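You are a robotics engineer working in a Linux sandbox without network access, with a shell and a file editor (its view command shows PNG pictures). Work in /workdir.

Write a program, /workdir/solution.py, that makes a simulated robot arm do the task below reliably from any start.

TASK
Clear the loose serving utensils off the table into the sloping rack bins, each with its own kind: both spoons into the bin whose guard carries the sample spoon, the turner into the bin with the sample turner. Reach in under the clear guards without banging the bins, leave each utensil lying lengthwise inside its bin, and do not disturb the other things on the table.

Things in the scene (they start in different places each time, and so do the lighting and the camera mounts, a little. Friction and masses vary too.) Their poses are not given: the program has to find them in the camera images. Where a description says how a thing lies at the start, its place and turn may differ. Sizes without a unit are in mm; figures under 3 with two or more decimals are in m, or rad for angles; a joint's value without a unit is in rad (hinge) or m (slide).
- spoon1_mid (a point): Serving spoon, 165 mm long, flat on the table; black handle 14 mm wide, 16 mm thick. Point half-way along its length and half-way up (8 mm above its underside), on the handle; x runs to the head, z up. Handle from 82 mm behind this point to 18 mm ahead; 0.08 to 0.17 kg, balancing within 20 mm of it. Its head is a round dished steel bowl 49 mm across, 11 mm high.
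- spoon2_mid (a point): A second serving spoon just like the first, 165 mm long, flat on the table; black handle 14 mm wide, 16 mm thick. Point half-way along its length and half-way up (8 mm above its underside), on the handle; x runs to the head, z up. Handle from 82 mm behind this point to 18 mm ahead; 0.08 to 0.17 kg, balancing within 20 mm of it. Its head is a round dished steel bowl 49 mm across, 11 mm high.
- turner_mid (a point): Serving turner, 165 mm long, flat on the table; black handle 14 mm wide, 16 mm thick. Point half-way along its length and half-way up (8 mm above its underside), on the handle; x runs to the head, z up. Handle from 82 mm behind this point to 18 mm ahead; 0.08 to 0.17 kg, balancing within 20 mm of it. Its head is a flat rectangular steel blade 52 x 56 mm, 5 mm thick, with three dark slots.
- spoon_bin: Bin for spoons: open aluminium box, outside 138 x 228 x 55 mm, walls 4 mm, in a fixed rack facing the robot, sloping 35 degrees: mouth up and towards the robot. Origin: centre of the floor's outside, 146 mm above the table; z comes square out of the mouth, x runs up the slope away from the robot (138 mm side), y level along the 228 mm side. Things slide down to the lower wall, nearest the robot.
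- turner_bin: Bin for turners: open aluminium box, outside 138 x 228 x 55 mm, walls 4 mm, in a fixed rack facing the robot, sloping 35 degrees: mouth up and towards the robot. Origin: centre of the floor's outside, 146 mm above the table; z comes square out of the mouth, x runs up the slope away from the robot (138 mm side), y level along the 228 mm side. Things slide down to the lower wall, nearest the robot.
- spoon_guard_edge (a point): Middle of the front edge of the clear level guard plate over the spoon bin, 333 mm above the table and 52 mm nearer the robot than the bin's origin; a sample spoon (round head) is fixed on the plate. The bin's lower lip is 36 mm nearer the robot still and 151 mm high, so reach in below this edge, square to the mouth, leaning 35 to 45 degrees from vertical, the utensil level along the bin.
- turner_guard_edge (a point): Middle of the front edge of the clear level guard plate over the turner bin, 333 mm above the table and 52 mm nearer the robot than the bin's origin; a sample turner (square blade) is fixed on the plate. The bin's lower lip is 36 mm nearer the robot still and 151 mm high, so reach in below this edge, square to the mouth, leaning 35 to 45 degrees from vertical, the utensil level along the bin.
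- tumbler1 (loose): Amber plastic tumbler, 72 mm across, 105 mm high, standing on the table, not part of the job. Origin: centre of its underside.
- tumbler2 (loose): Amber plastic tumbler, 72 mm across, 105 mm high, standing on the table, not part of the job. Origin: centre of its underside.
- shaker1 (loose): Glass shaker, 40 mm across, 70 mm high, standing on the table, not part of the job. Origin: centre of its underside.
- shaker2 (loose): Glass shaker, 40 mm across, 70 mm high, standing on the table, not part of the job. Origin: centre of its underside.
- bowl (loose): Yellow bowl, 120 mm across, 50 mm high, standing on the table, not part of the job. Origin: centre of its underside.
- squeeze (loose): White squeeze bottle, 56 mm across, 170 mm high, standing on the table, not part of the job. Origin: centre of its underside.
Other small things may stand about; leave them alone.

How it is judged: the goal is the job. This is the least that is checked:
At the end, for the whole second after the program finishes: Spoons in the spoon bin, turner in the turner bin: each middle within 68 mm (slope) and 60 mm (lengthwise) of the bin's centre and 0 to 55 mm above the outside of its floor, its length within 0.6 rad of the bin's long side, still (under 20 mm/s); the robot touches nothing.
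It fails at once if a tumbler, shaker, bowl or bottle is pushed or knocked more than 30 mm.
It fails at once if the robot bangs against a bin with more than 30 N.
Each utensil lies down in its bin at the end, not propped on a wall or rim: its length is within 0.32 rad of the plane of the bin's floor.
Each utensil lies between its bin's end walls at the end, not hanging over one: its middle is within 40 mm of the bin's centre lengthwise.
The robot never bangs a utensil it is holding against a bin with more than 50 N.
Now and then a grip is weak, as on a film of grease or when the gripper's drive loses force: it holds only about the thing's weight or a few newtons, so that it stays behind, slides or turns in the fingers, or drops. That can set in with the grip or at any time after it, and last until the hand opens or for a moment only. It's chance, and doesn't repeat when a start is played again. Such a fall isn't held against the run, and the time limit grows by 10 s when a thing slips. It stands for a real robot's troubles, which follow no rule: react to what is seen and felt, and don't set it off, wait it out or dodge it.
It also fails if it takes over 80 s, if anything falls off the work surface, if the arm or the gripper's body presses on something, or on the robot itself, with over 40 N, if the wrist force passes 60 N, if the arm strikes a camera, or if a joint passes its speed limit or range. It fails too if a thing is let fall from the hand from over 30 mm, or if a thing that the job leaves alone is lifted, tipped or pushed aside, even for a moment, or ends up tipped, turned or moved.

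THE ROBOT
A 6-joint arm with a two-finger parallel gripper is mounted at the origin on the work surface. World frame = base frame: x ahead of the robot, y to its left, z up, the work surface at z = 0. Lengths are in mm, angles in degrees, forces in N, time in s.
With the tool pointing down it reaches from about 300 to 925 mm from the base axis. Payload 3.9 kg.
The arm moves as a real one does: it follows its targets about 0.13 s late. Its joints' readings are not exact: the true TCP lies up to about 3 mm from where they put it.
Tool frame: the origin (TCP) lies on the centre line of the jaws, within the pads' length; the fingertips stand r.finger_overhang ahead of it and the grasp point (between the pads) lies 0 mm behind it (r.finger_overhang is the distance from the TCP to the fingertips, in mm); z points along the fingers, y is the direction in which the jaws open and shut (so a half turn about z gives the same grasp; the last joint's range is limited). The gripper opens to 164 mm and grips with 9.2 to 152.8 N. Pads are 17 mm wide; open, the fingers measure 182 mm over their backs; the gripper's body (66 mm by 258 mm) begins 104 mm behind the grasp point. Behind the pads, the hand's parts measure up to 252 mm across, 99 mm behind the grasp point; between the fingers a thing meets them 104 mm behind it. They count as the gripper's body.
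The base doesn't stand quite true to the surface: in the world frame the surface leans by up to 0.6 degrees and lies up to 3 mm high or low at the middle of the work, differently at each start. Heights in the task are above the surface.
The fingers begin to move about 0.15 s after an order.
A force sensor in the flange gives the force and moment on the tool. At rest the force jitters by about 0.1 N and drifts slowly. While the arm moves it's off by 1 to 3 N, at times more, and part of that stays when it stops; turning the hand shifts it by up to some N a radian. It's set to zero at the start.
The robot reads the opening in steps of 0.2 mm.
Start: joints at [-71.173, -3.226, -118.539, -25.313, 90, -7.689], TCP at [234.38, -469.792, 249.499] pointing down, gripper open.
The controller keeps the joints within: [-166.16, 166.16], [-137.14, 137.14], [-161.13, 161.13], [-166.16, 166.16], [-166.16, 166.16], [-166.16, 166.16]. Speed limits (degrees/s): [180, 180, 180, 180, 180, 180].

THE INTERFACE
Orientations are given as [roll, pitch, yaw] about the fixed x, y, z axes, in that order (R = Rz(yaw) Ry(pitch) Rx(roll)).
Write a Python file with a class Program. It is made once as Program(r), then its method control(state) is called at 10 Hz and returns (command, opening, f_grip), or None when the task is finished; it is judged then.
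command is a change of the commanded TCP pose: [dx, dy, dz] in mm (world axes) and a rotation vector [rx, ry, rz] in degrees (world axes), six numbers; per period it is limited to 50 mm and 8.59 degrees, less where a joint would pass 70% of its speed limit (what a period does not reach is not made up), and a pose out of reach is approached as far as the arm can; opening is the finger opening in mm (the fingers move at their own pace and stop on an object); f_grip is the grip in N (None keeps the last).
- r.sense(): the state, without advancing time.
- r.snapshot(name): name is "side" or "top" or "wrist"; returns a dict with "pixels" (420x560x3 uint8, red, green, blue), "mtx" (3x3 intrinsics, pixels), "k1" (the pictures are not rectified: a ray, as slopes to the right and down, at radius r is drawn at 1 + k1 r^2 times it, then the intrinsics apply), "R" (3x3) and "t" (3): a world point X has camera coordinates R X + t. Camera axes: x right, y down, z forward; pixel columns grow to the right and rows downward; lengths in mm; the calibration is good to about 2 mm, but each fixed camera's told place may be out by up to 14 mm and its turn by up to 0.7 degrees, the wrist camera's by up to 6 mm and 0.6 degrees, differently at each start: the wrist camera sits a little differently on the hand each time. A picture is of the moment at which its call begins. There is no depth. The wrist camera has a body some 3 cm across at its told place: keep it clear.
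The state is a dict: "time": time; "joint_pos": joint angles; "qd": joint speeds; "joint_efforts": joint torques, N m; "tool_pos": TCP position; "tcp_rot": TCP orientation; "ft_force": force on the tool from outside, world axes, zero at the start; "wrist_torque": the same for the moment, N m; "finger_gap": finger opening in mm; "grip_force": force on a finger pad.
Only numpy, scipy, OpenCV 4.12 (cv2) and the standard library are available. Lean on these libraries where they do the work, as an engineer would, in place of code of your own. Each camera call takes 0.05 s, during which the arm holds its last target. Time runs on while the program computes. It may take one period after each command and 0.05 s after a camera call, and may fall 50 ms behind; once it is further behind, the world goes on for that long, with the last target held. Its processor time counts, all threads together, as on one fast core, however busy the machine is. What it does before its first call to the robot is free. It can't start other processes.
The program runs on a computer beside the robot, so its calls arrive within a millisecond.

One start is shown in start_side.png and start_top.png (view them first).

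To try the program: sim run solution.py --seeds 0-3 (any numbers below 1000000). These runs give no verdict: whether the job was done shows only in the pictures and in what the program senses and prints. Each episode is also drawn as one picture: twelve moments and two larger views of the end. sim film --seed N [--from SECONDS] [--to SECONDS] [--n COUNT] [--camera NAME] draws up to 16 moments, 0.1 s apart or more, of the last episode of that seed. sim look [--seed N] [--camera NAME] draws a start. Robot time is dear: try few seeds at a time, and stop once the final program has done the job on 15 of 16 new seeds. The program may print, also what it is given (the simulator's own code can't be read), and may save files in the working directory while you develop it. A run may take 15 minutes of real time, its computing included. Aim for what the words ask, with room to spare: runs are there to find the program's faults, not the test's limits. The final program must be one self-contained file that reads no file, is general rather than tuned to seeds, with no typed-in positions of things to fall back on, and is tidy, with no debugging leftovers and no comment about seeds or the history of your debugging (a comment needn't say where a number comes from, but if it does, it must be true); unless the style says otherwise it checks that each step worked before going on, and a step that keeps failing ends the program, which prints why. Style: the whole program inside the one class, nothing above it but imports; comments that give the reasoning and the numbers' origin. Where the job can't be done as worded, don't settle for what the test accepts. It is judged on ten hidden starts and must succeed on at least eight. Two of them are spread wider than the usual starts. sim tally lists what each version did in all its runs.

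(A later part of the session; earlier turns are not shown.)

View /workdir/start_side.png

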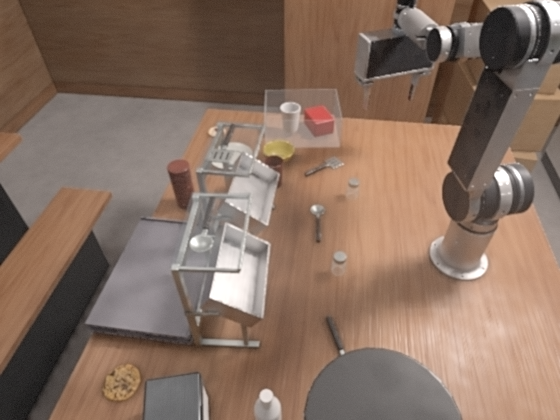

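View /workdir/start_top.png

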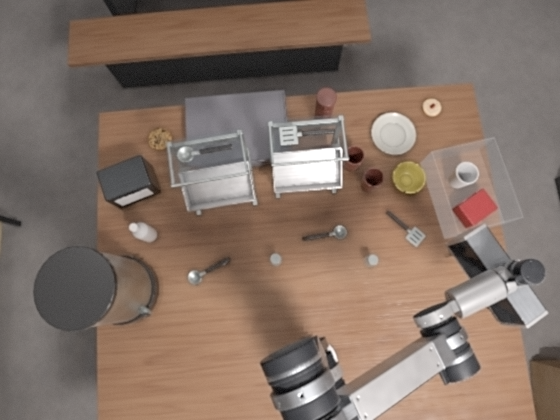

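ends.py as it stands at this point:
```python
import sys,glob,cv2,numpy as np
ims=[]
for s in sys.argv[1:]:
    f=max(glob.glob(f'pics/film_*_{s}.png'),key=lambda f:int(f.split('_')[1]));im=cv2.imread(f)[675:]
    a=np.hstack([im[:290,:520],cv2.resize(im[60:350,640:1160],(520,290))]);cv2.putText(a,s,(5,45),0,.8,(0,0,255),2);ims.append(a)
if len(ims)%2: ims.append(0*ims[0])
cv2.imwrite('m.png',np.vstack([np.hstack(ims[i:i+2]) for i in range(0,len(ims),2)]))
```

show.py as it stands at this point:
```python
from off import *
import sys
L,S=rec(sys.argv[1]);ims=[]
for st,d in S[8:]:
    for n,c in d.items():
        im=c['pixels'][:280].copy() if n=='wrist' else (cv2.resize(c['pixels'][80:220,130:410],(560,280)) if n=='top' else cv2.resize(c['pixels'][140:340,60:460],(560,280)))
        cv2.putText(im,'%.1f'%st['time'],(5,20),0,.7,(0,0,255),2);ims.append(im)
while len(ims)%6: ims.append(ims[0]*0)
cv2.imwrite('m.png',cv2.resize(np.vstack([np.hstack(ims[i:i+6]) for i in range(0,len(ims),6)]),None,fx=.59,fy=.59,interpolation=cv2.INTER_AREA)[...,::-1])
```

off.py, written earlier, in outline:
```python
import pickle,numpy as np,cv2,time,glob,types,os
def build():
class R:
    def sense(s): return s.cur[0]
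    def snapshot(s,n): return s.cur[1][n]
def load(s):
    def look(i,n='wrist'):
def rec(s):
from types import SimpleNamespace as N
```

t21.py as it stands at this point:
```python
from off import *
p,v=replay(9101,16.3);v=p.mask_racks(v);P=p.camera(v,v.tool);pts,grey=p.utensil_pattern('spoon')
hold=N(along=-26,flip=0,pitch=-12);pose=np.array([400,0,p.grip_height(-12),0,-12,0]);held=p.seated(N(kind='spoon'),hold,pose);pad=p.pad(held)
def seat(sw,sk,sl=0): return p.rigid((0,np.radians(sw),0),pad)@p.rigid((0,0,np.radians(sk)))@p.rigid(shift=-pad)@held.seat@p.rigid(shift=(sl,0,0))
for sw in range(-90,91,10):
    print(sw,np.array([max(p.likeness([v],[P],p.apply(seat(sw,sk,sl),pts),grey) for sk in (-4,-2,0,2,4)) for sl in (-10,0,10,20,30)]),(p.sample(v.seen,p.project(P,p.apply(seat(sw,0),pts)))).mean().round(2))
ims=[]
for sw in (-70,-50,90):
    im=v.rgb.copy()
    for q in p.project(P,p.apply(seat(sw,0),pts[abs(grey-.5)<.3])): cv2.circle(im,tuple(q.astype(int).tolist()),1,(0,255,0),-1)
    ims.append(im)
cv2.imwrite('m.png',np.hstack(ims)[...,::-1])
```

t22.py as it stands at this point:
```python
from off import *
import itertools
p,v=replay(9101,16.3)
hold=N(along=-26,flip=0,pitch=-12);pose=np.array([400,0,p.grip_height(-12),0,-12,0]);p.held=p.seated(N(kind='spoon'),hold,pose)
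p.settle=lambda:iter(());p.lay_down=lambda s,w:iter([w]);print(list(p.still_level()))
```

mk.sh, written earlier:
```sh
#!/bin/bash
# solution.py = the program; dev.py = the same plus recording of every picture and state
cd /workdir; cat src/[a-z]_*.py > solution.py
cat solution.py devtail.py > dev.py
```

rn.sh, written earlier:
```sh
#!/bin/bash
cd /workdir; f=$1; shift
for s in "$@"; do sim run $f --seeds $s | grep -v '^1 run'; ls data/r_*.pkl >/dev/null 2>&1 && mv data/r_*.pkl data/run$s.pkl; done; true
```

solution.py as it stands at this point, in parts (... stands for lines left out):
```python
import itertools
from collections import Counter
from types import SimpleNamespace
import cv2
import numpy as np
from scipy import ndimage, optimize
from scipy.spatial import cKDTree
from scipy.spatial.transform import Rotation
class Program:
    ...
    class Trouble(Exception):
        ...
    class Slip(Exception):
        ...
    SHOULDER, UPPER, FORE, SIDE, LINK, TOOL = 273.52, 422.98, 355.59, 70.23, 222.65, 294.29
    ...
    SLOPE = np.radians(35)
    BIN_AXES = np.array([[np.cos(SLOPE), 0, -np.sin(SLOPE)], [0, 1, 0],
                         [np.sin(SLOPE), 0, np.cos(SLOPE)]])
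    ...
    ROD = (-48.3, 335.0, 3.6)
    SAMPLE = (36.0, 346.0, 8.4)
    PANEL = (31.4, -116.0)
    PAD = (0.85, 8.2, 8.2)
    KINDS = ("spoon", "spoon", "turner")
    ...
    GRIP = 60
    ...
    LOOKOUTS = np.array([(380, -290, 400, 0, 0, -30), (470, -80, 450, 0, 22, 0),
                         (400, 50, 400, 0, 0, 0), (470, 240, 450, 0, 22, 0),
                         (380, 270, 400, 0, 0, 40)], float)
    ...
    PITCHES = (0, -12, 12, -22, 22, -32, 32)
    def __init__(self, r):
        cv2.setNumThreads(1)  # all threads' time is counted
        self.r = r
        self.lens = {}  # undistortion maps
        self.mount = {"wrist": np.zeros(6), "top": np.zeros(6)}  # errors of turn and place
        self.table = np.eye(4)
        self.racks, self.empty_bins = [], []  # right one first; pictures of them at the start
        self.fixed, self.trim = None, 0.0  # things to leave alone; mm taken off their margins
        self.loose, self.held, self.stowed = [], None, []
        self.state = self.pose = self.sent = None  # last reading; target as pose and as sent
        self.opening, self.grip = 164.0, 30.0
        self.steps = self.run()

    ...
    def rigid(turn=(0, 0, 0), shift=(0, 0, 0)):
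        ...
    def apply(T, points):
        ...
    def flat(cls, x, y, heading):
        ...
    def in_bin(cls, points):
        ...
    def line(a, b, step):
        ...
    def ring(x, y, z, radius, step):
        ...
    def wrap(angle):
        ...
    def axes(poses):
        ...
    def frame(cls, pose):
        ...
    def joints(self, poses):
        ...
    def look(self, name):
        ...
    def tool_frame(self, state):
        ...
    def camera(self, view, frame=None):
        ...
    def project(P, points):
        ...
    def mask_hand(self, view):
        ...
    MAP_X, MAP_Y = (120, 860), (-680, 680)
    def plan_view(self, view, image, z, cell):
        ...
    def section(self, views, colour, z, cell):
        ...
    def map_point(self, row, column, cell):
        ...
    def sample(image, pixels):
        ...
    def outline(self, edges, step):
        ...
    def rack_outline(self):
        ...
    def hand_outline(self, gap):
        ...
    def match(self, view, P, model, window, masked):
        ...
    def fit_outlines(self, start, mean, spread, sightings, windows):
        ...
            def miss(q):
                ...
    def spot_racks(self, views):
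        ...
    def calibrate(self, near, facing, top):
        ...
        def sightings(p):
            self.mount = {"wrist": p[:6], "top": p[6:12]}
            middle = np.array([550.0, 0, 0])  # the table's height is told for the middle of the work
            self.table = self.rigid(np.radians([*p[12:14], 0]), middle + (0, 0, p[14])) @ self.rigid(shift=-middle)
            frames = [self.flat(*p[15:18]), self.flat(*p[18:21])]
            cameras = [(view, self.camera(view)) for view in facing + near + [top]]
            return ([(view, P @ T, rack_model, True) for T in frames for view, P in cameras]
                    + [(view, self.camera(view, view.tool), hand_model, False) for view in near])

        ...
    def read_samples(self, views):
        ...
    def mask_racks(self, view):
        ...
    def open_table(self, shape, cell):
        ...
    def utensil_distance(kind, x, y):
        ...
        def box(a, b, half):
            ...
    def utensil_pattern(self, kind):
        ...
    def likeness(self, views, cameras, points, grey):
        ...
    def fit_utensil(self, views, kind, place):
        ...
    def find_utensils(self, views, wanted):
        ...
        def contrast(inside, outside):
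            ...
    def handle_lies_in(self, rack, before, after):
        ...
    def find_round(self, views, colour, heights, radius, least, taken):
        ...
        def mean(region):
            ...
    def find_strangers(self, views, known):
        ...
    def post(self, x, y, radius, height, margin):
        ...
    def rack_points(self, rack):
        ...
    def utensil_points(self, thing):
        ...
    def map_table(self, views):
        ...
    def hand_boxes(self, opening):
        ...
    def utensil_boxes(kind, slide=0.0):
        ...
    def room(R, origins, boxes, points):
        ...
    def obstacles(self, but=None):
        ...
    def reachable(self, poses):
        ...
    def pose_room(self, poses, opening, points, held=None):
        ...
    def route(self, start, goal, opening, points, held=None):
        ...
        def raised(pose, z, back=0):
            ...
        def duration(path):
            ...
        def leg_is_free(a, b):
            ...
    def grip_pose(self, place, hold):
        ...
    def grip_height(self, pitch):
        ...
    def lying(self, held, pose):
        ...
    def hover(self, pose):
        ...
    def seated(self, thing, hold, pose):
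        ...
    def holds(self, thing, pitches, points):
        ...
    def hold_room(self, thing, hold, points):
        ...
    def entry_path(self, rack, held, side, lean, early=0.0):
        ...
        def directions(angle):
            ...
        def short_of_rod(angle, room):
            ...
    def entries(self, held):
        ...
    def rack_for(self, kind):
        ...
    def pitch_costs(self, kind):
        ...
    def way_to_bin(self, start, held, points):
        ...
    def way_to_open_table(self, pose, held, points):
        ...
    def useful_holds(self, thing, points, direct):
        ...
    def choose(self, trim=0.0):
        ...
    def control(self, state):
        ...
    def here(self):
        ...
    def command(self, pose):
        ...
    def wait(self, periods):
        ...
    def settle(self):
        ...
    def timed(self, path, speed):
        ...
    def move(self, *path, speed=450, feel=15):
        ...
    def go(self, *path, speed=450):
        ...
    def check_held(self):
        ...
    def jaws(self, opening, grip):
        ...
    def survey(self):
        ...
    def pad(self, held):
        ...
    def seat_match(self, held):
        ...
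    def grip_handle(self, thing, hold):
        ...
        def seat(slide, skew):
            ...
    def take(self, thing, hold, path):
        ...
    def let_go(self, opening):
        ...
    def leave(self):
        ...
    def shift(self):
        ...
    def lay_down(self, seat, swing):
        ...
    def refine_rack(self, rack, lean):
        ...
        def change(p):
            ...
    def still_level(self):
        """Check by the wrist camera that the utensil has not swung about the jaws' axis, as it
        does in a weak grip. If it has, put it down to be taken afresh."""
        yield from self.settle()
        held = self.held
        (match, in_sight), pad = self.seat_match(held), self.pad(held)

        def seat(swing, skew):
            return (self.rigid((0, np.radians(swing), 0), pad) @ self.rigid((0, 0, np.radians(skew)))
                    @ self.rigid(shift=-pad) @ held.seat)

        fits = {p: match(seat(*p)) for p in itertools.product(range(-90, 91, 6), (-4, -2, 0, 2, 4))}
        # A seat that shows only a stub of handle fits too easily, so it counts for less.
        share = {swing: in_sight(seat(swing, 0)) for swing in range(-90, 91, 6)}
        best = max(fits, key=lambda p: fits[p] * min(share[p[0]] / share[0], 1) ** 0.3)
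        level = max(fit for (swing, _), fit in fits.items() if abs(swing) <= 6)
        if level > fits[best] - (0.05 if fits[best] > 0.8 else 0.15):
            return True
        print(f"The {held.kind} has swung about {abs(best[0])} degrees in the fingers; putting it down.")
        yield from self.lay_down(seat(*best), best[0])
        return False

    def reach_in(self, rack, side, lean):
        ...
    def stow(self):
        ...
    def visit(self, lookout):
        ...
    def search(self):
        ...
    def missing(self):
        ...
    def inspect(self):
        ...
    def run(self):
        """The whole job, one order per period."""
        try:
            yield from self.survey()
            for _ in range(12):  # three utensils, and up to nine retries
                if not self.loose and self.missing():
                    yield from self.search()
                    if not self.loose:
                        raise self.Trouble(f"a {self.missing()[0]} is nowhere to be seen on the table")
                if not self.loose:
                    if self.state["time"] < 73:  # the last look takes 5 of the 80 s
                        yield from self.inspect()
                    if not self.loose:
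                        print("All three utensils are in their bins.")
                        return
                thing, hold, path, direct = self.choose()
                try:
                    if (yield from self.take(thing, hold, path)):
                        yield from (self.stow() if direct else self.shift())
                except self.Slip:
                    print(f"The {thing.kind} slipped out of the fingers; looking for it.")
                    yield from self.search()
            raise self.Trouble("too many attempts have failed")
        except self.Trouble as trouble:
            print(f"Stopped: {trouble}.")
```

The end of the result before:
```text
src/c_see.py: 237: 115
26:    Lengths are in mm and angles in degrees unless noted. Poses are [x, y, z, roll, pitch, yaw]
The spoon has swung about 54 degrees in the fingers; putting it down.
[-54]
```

```bash
cd /workdir && python3 - <<'E'
f='src/c_see.py';s=open(f).read()
a="            self.table = self.rigid(np.radians([*p[12:14], 0]), middle + (0, 0, p[14])) @ self.rigid(shift=-middle)\n"
assert a in s
s=s.replace(a,"            lean = np.radians([*p[12:14], 0])\n            self.table = self.rigid(lean, middle + (0, 0, p[14])) @ self.rigid(shift=-middle)\n")
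open(f,'w').write(s)
E
./mk.sh; sim run solution.py --seeds 201-204; python3 ends.py 201 202 203 204; sim tally | tail -3
```

View /workdir/m.png

```text
seed 201: ran (55.63 s, 2.42 s of it while the program computed)
  peaks (forces smoothed over 0.04 s; joint_speed as a share of its limit): {'wrist_N': 5.18, 'joint_speed': 0.59}
  printed:
    The turner slipped out of the fingers; looking for it.
    All three utensils are in their bins.
seed 202: ran (91.75 s, 3.2 s of it while the program computed)
  peaks (forces smoothed over 0.04 s; joint_speed as a share of its limit): {'wrist_N': 4.98, 'joint_speed': 0.58}
  printed:
    The spoon has swung about 42 degrees in the fingers; putting it down.
    The spoon has swung about 42 degrees in the fingers; putting it down.
    The spoon has swung about 42 degrees in the fingers; putting it down.
    The spoon has swung about 42 degrees in the fingers; putting it down.
    The spoon has swung about 42 degrees in the fingers; putting it down.
    The spoon slipped out of the fingers; looking for it.
    All three utensils are in their bins.
seed 203: ran (52.17 s, 1.72 s of it while the program computed)
  peaks (forces smoothed over 0.04 s; joint_speed as a share of its limit): {'wrist_N': 3.84, 'joint_speed': 0.59}
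  printed:
    All three utensils are in their bins.
seed 204: ran (53.0 s, 1.7 s of it while the program computed)
  peaks (forces smoothed over 0.04 s; joint_speed as a share of its limit): {'wrist_N': 6.01, 'joint_speed': 0.58}
  printed:
    All three utensils are in their bins.
seed 201 drawn, picture: /workdir/pics/film_30_201.png
seed 202 drawn, picture: /workdir/pics/film_30_202.png
seed 203 drawn, picture: /workdir/pics/film_30_203.png
seed 204 drawn, picture: /workdir/pics/film_30_204.png
4 run
version 12, sw.py: 1 runs, on seeds 101; peak wrist force 4 N, highest fall 2 mm, largest shift of a thing to be left alone 0 mm
version 13, sw.py: 1 runs, on seeds 101; peak wrist force 4 N, highest fall 2 mm, largest shift of a thing to be left alone 0 mm
version 14, solution.py as it stands: 4 runs, on seeds 201-204; peak wrist force 6 N, highest fall 36 mm, largest shift of a thing to be left alone 0 mm
```

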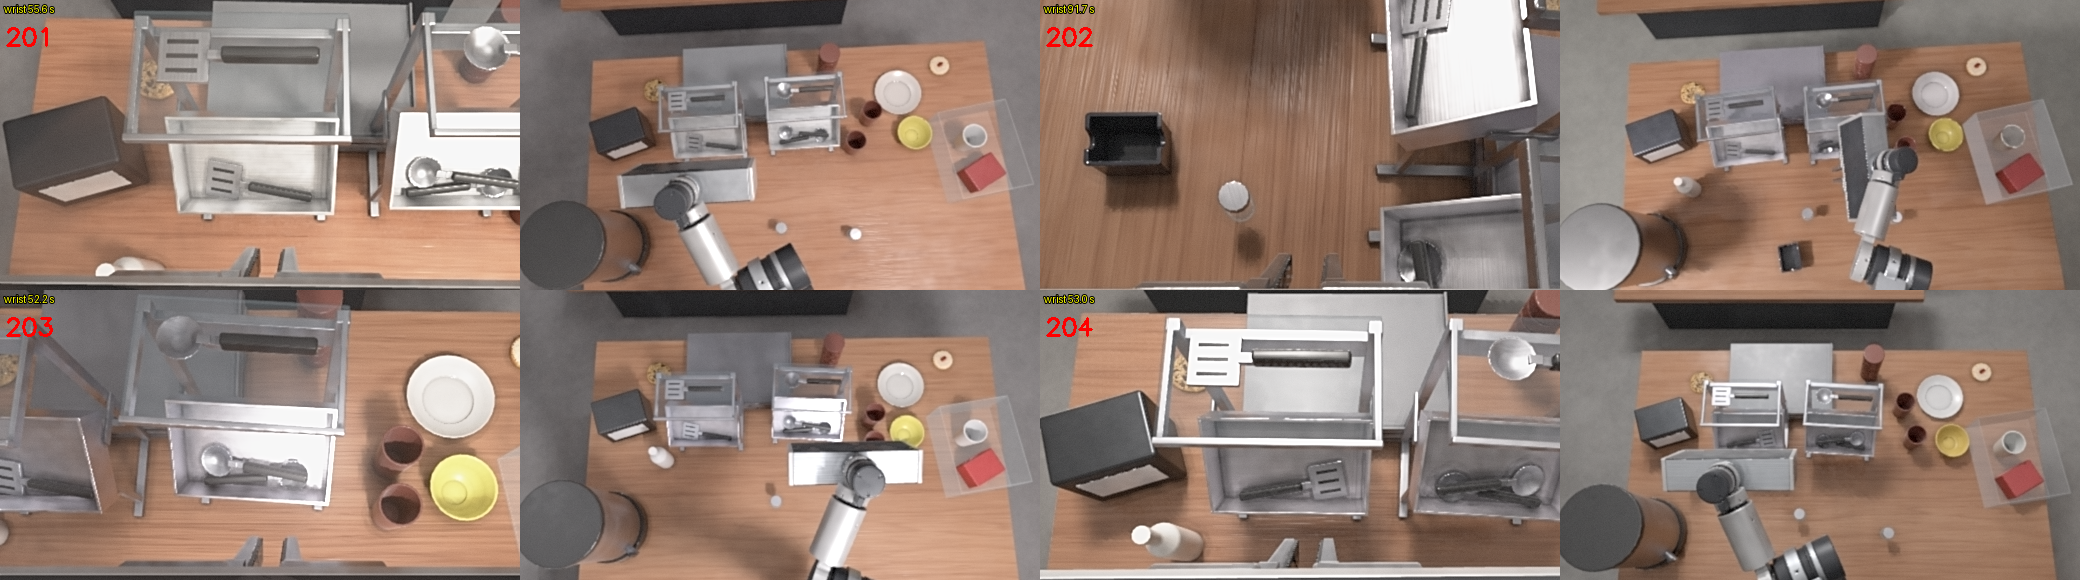

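```bash
cd /workdir && cat dev.py > sw.py; cat >> sw.py <<'E'
_Dev = Program
class Program(_Dev):
    def take(s, thing, hold, path):
        print(round(s.state['time'],1), thing.kind, thing.place, vars(hold)); return (yield from super().take(thing, hold, path))
    def lay_down(s, seat, swing):
        pickle.dump(vars(s.held), open('data/held.pkl','wb')); print(s.state['time'], s.pose); raise s.Trouble('test')
        yield
E
./rn.sh sw.py 202; python3 show.py 202
```

View /workdir/m.png

```text
seed 202: ran (51.83 s, 1.93 s of it while the program computed)
  peaks (forces smoothed over 0.04 s; joint_speed as a share of its limit): {'wrist_N': 9.34, 'joint_speed': 0.58}
  printed:
    5.5 spoon [ 425.08 -354.58  211.4 ] {'along': 2, 'twist': 0, 'flip': 180, 'pitch': -22, 'opening': 28.0, 'cost': 1.898088706498804}
    20.8 turner [474.1  278.22 126.23] {'along': 2, 'twist': 30, 'flip': 180, 'pitch': 22, 'opening': 39.837168574084174, 'cost': 3.1334394043402383}
    33.2 spoon [486.97 -98.75 124.16] {'along': -26, 'twist': 30, 'flip': 180, 'pitch': 22, 'opening': 39.837168574084174, 'cost': 6.06147342583867}
    All three utensils are in their bins.
seed 202 drawn, picture: /workdir/pics/film_31_202.png
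```

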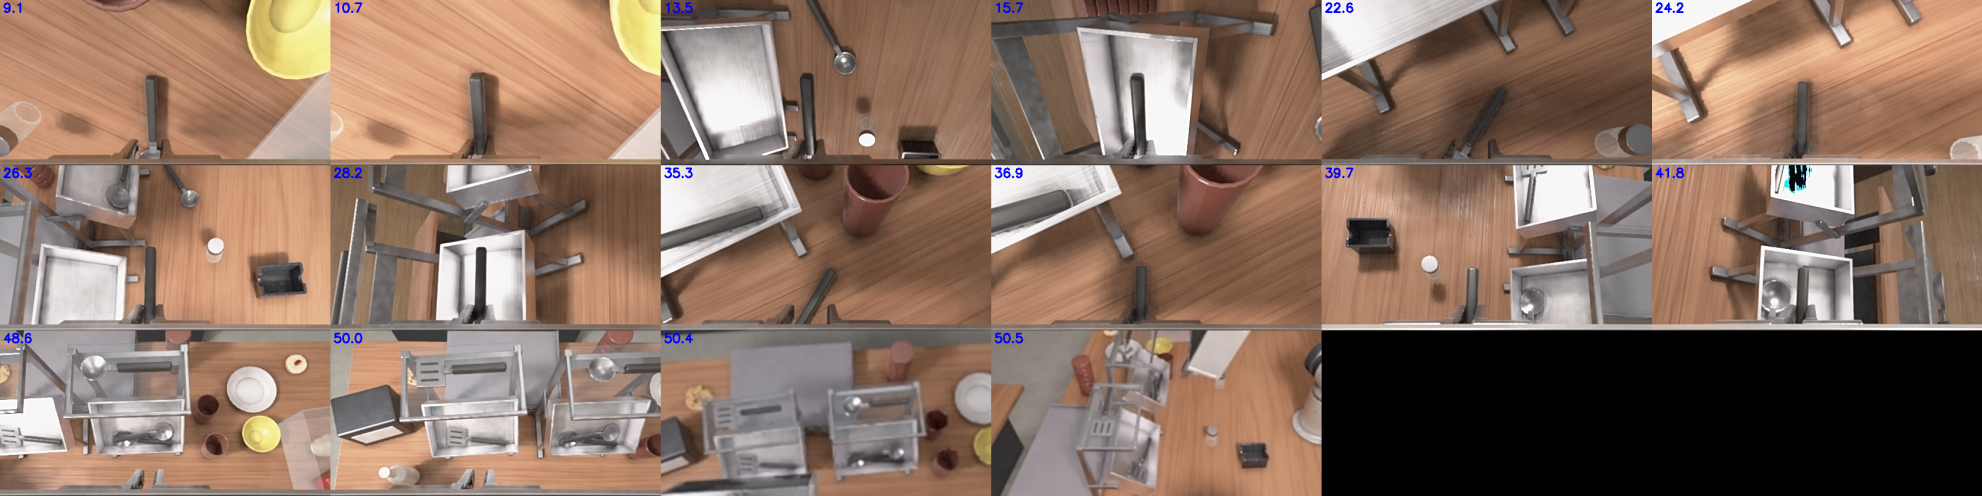

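View /workdir/pics/film_30_202.png

```bash
cd /workdir && cat > t21.py <<'E'
from off import *
ims=[]
for t,kind,hold in ((13.5,'spoon',N(along=2,flip=180,pitch=-22)),(26.3,'turner',N(along=6,flip=180,pitch=22)),(39.7,'spoon',N(along=-22,flip=180,pitch=22))):
  p,v=replay(202,t);v=p.mask_racks(v);P=p.camera(v,v.tool);pts,grey=p.utensil_pattern(kind)
  pose=np.array([400,0,p.grip_height(hold.pitch),0,hold.pitch,0]);held=p.seated(N(kind=kind),hold,pose);pad=p.pad(held)
  def seat(sw,sk,sl=0): return p.rigid((0,np.radians(sw),0),pad)@p.rigid((0,0,np.radians(sk)))@p.rigid(shift=-pad)@held.seat@p.rigid(shift=(sl,0,0))
  SW=range(-90,91,6)
  print(np.array(SW));print(np.array([max(p.likeness([v],[P],p.apply(seat(sw,sk),pts),grey) for sk in (-4,-2,0,2,4)) for sw in SW]));print(np.array([p.sample(v.seen,p.project(P,p.apply(seat(sw,0),pts))).mean() for sw in SW]))
  im=cv2.cvtColor((v.grey*255*(.5+.5*v.seen)).astype(np.uint8),8)
  for sw,c in ((0,(0,255,0)),(-42,(255,0,0)),(42,(0,0,255))):
    for q in p.project(P,p.apply(seat(sw,0),pts[abs(grey-.5)<.3])): cv2.circle(im,tuple(q.astype(int).tolist()),1,c,-1)
  ims.append(im)
cv2.imwrite('m.png',np.hstack(ims)[...,::-1])
E
python3 t21.py
```

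View /workdir/m.png

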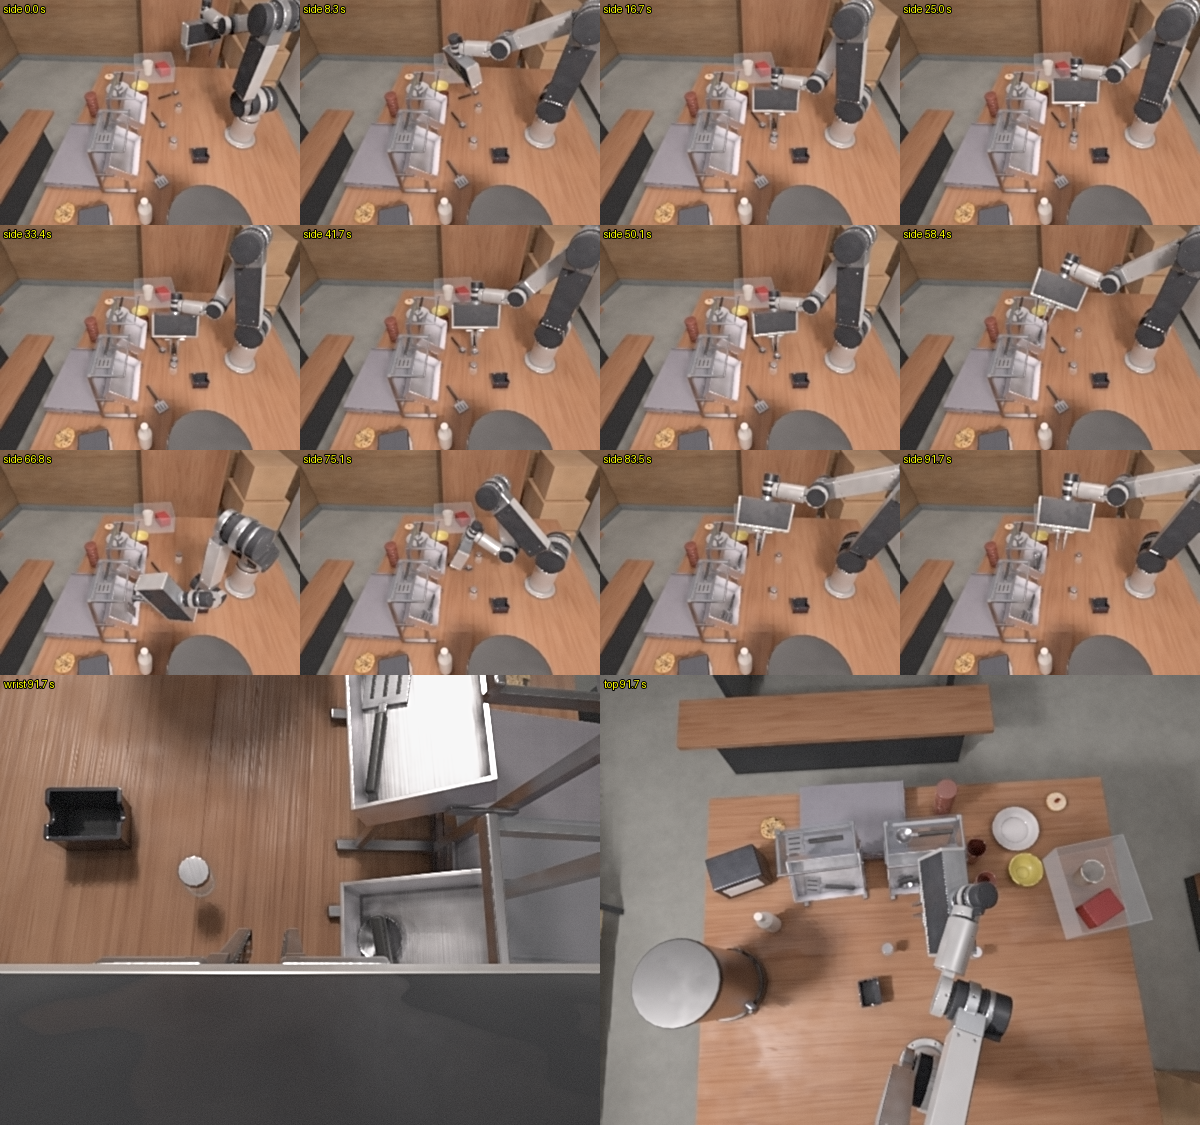

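```text
[-90 -84 -78 -72 -66 -60 -54 -48 -42 -36 -30 -24 -18 -12  -6   0   6  12  18  24  30  36  42  48  54  60  66  72  78  84  90]
[0.44 0.46 0.47 0.49 0.51 0.54 0.59 0.72 0.78 0.81 0.83 0.83 0.84 0.83 0.84 0.86 0.81 0.75 0.71 0.68 0.63 0.73 0.7  0.79 0.7  0.51 0.27 0.31 0.31 0.31 0.3 ]
[0.41 0.42 0.43 0.43 0.43 0.43 0.44 0.44 0.44 0.44 0.44 0.44 0.43 0.43 0.43 0.43 0.42 0.41 0.4  0.39 0.36 0.32 0.24 0.18 0.15 0.18 0.32 0.35 0.4  0.42 0.43]
[-90 -84 -78 -72 -66 -60 -54 -48 -42 -36 -30 -24 -18 -12  -6   0   6  12  18  24  30  36  42  48  54  60  66  72  78  84  90]
[0.52 0.74 0.69 0.69 0.7  0.75 0.78 0.81 0.83 0.85 0.86 0.85 0.83 0.88 0.86 0.79 0.77 0.75 0.73 0.74 0.73 0.72 0.71 0.72 0.75 0.7  0.68 0.64 0.64 0.62 0.51]
[0.26 0.13 0.15 0.22 0.28 0.31 0.33 0.34 0.35 0.36 0.36 0.37 0.37 0.37 0.37 0.37 0.37 0.37 0.37 0.37 0.37 0.37 0.36 0.36 0.35 0.34 0.33 0.31 0.3  0.31 0.27]
[-90 -84 -78 -72 -66 -60 -54 -48 -42 -36 -30 -24 -18 -12  -6   0   6  12  18  24  30  36  42  48  54  60  66  72  78  84  90]
[0.49 0.69 0.   0.53 0.77 0.8  0.81 0.82 0.82 0.81 0.81 0.82 0.88 0.91 0.9  0.86 0.84 0.81 0.81 0.82 0.82 0.84 0.86 0.81 0.74 0.72 0.72 0.71 0.7  0.8  0.8 ]
[0.35 0.13 0.09 0.11 0.18 0.21 0.24 0.25 0.26 0.27 0.27 0.28 0.28 0.28 0.28 0.28 0.28 0.28 0.28 0.28 0.28 0.28 0.27 0.27 0.26 0.25 0.24 0.21 0.18 0.11 0.17]
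```

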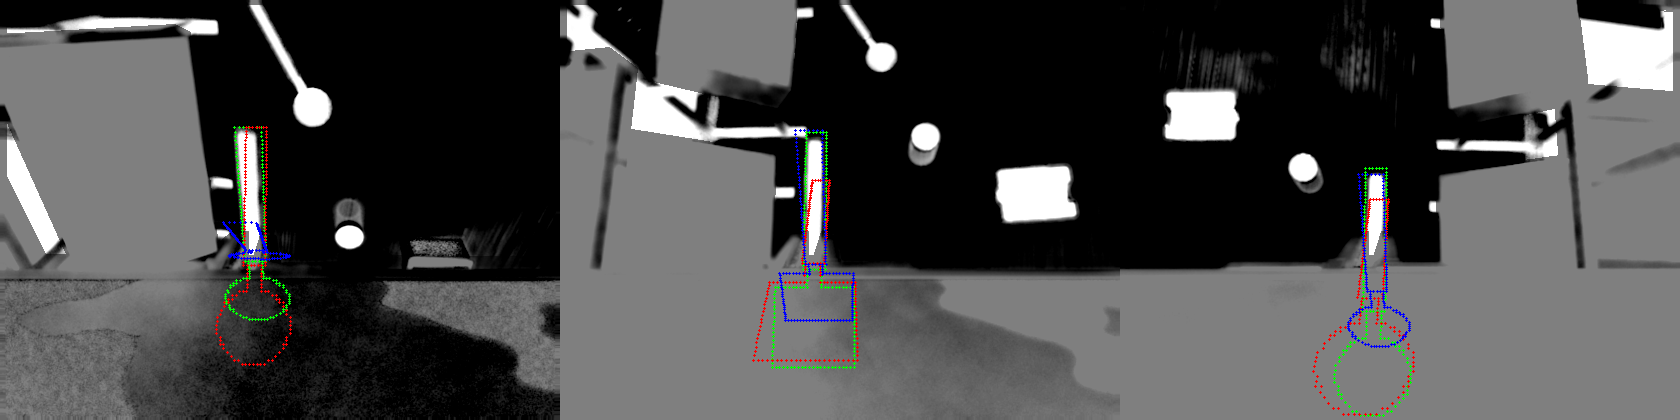

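View /workdir/pics/film_30_201.png

```bash
cd /workdir && sim tally | tail -4; sim tally --help 2>&1 | head -20
```

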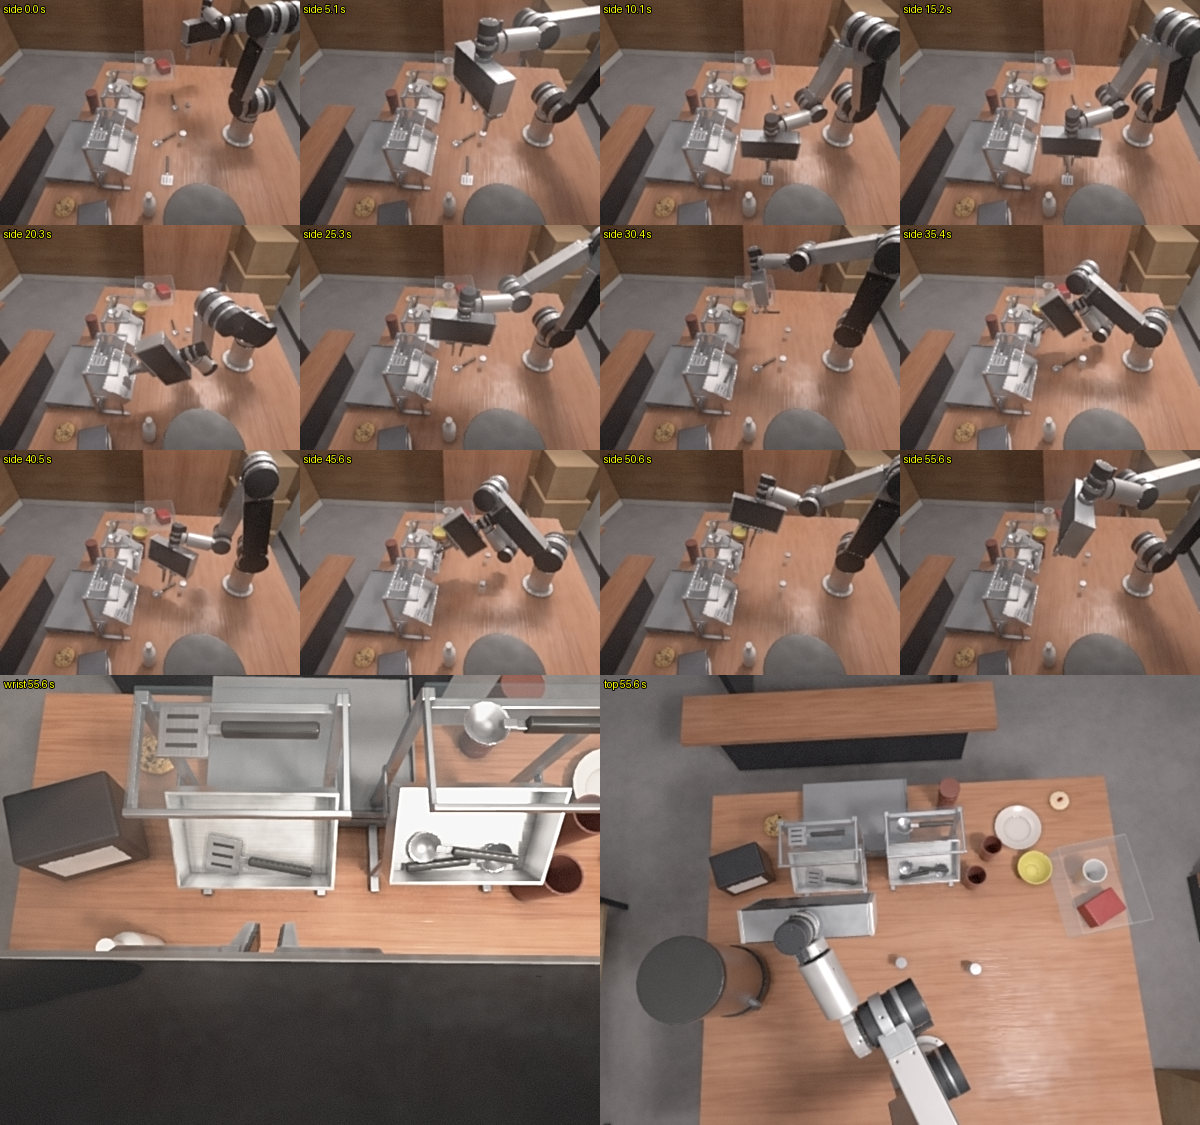

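```text
version 12, sw.py: 1 runs, on seeds 101; peak wrist force 4 N, highest fall 2 mm, largest shift of a thing to be left alone 0 mm
version 13, sw.py: 1 runs, on seeds 101; peak wrist force 4 N, highest fall 2 mm, largest shift of a thing to be left alone 0 mm
version 14, solution.py as it stands: 4 runs, on seeds 201-204; peak wrist force 6 N, highest fall 36 mm, largest shift of a thing to be left alone 0 mm
version 15, sw.py: 1 runs, on seeds 202; peak wrist force 9 N, highest fall 2 mm, largest shift of a thing to be left alone 0 mm
usage: sim tally [-h] [program]

positional arguments:
  program

options:
  -h, --help  show this help message and exit
```

```bash
cd /workdir && sim film --seed 201 --from 10.2 --to 12.0 --n 16 --camera wrist
```

```text
picture: /workdir/pics/part_4_201.png
```

View /workdir/pics/part_4_201.png

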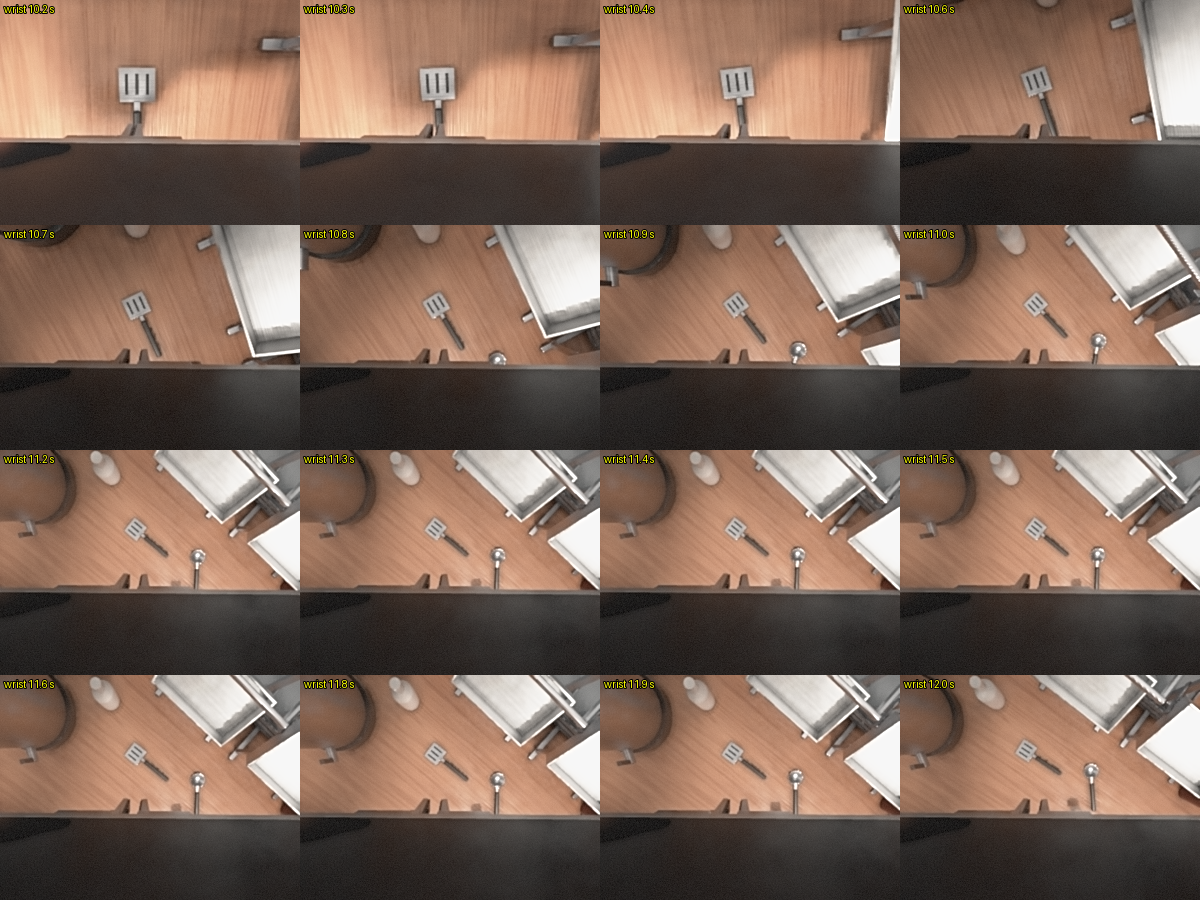

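```bash
cd /workdir && python3 - <<'E'
def edit(f,*pairs):
    s=open(f).read()
    for a,b in pairs:
        assert s.count(a)==1,(f,a,s.count(a))
        s=s.replace(a,b)
    open(f,'w').write(s)
edit('src/g_task.py',
('''        if level > fits[best] - (0.05 if fits[best] > 0.8 else 0.15):
            return True
''','''        # With only the handle in sight, swings of up to 50 degrees fit within 0.1 of each other,
        # so it takes a clearly better fit, and better still each time, to spend 8 s on one.
        # What is missed is left to the light grip and the force guard in reach_in.
        if fits[best] - level < 0.15 + 0.1 * self.swings:
            return True
        self.swings += 1
'''),
('''                    if self.state["time"] < 73:  # the last look takes 5 of the 80 s
                        yield from self.inspect()
                    if not self.loose:
''','''                    if self.state["time"] > 73:  # the last look takes 5 of the 80 s
                        print("All three utensils were put in their bins; no time is left to look.")
                        return
                    yield from self.inspect()
                    if not self.loose:
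'''))
edit('src/a_head.py',("self.loose, self.held, self.stowed = [], None, []","self.loose, self.held, self.stowed, self.swings = [], None, [], 0"))
E
./mk.sh; python3 t22.py; sim run solution.py --seeds 301-304; python3 ends.py 301 302 303 304; sim tally | tail -1
```

View /workdir/m.png

```text
The spoon has swung about 54 degrees in the fingers; putting it down.
[-54]
seed 301: ran (38.13 s, 4.13 s of it while the program computed)
  peaks (forces smoothed over 0.04 s; joint_speed as a share of its limit): {'wrist_N': 4.62, 'joint_speed': 0.57}
  printed:
    Stopped: too many attempts have failed.
seed 302: ran (54.74 s, 2.69 s of it while the program computed)
  peaks (forces smoothed over 0.04 s; joint_speed as a share of its limit): {'wrist_N': 4.36, 'joint_speed': 0.59}
  printed:
    All three utensils are in their bins.
seed 303: ran (51.2 s, 1.8 s of it while the program computed)
  peaks (forces smoothed over 0.04 s; joint_speed as a share of its limit): {'wrist_N': 4.2, 'joint_speed': 0.59}
  printed:
    All three utensils are in their bins.
seed 304: ran (57.19 s, 1.99 s of it while the program computed)
  peaks (forces smoothed over 0.04 s; joint_speed as a share of its limit): {'wrist_N': 4.06, 'joint_speed': 0.58}
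  printed:
    All three utensils are in their bins.
seed 301 drawn, picture: /workdir/pics/film_35_301.png
seed 302 drawn, picture: /workdir/pics/film_35_302.png
seed 303 drawn, picture: /workdir/pics/film_35_303.png
seed 304 drawn, picture: /workdir/pics/film_35_304.png
4 run
version 16, solution.py as it stands: 4 runs, on seeds 301-304; peak wrist force 5 N, highest fall 2 mm, largest shift of a thing to be left alone 0 mm
```

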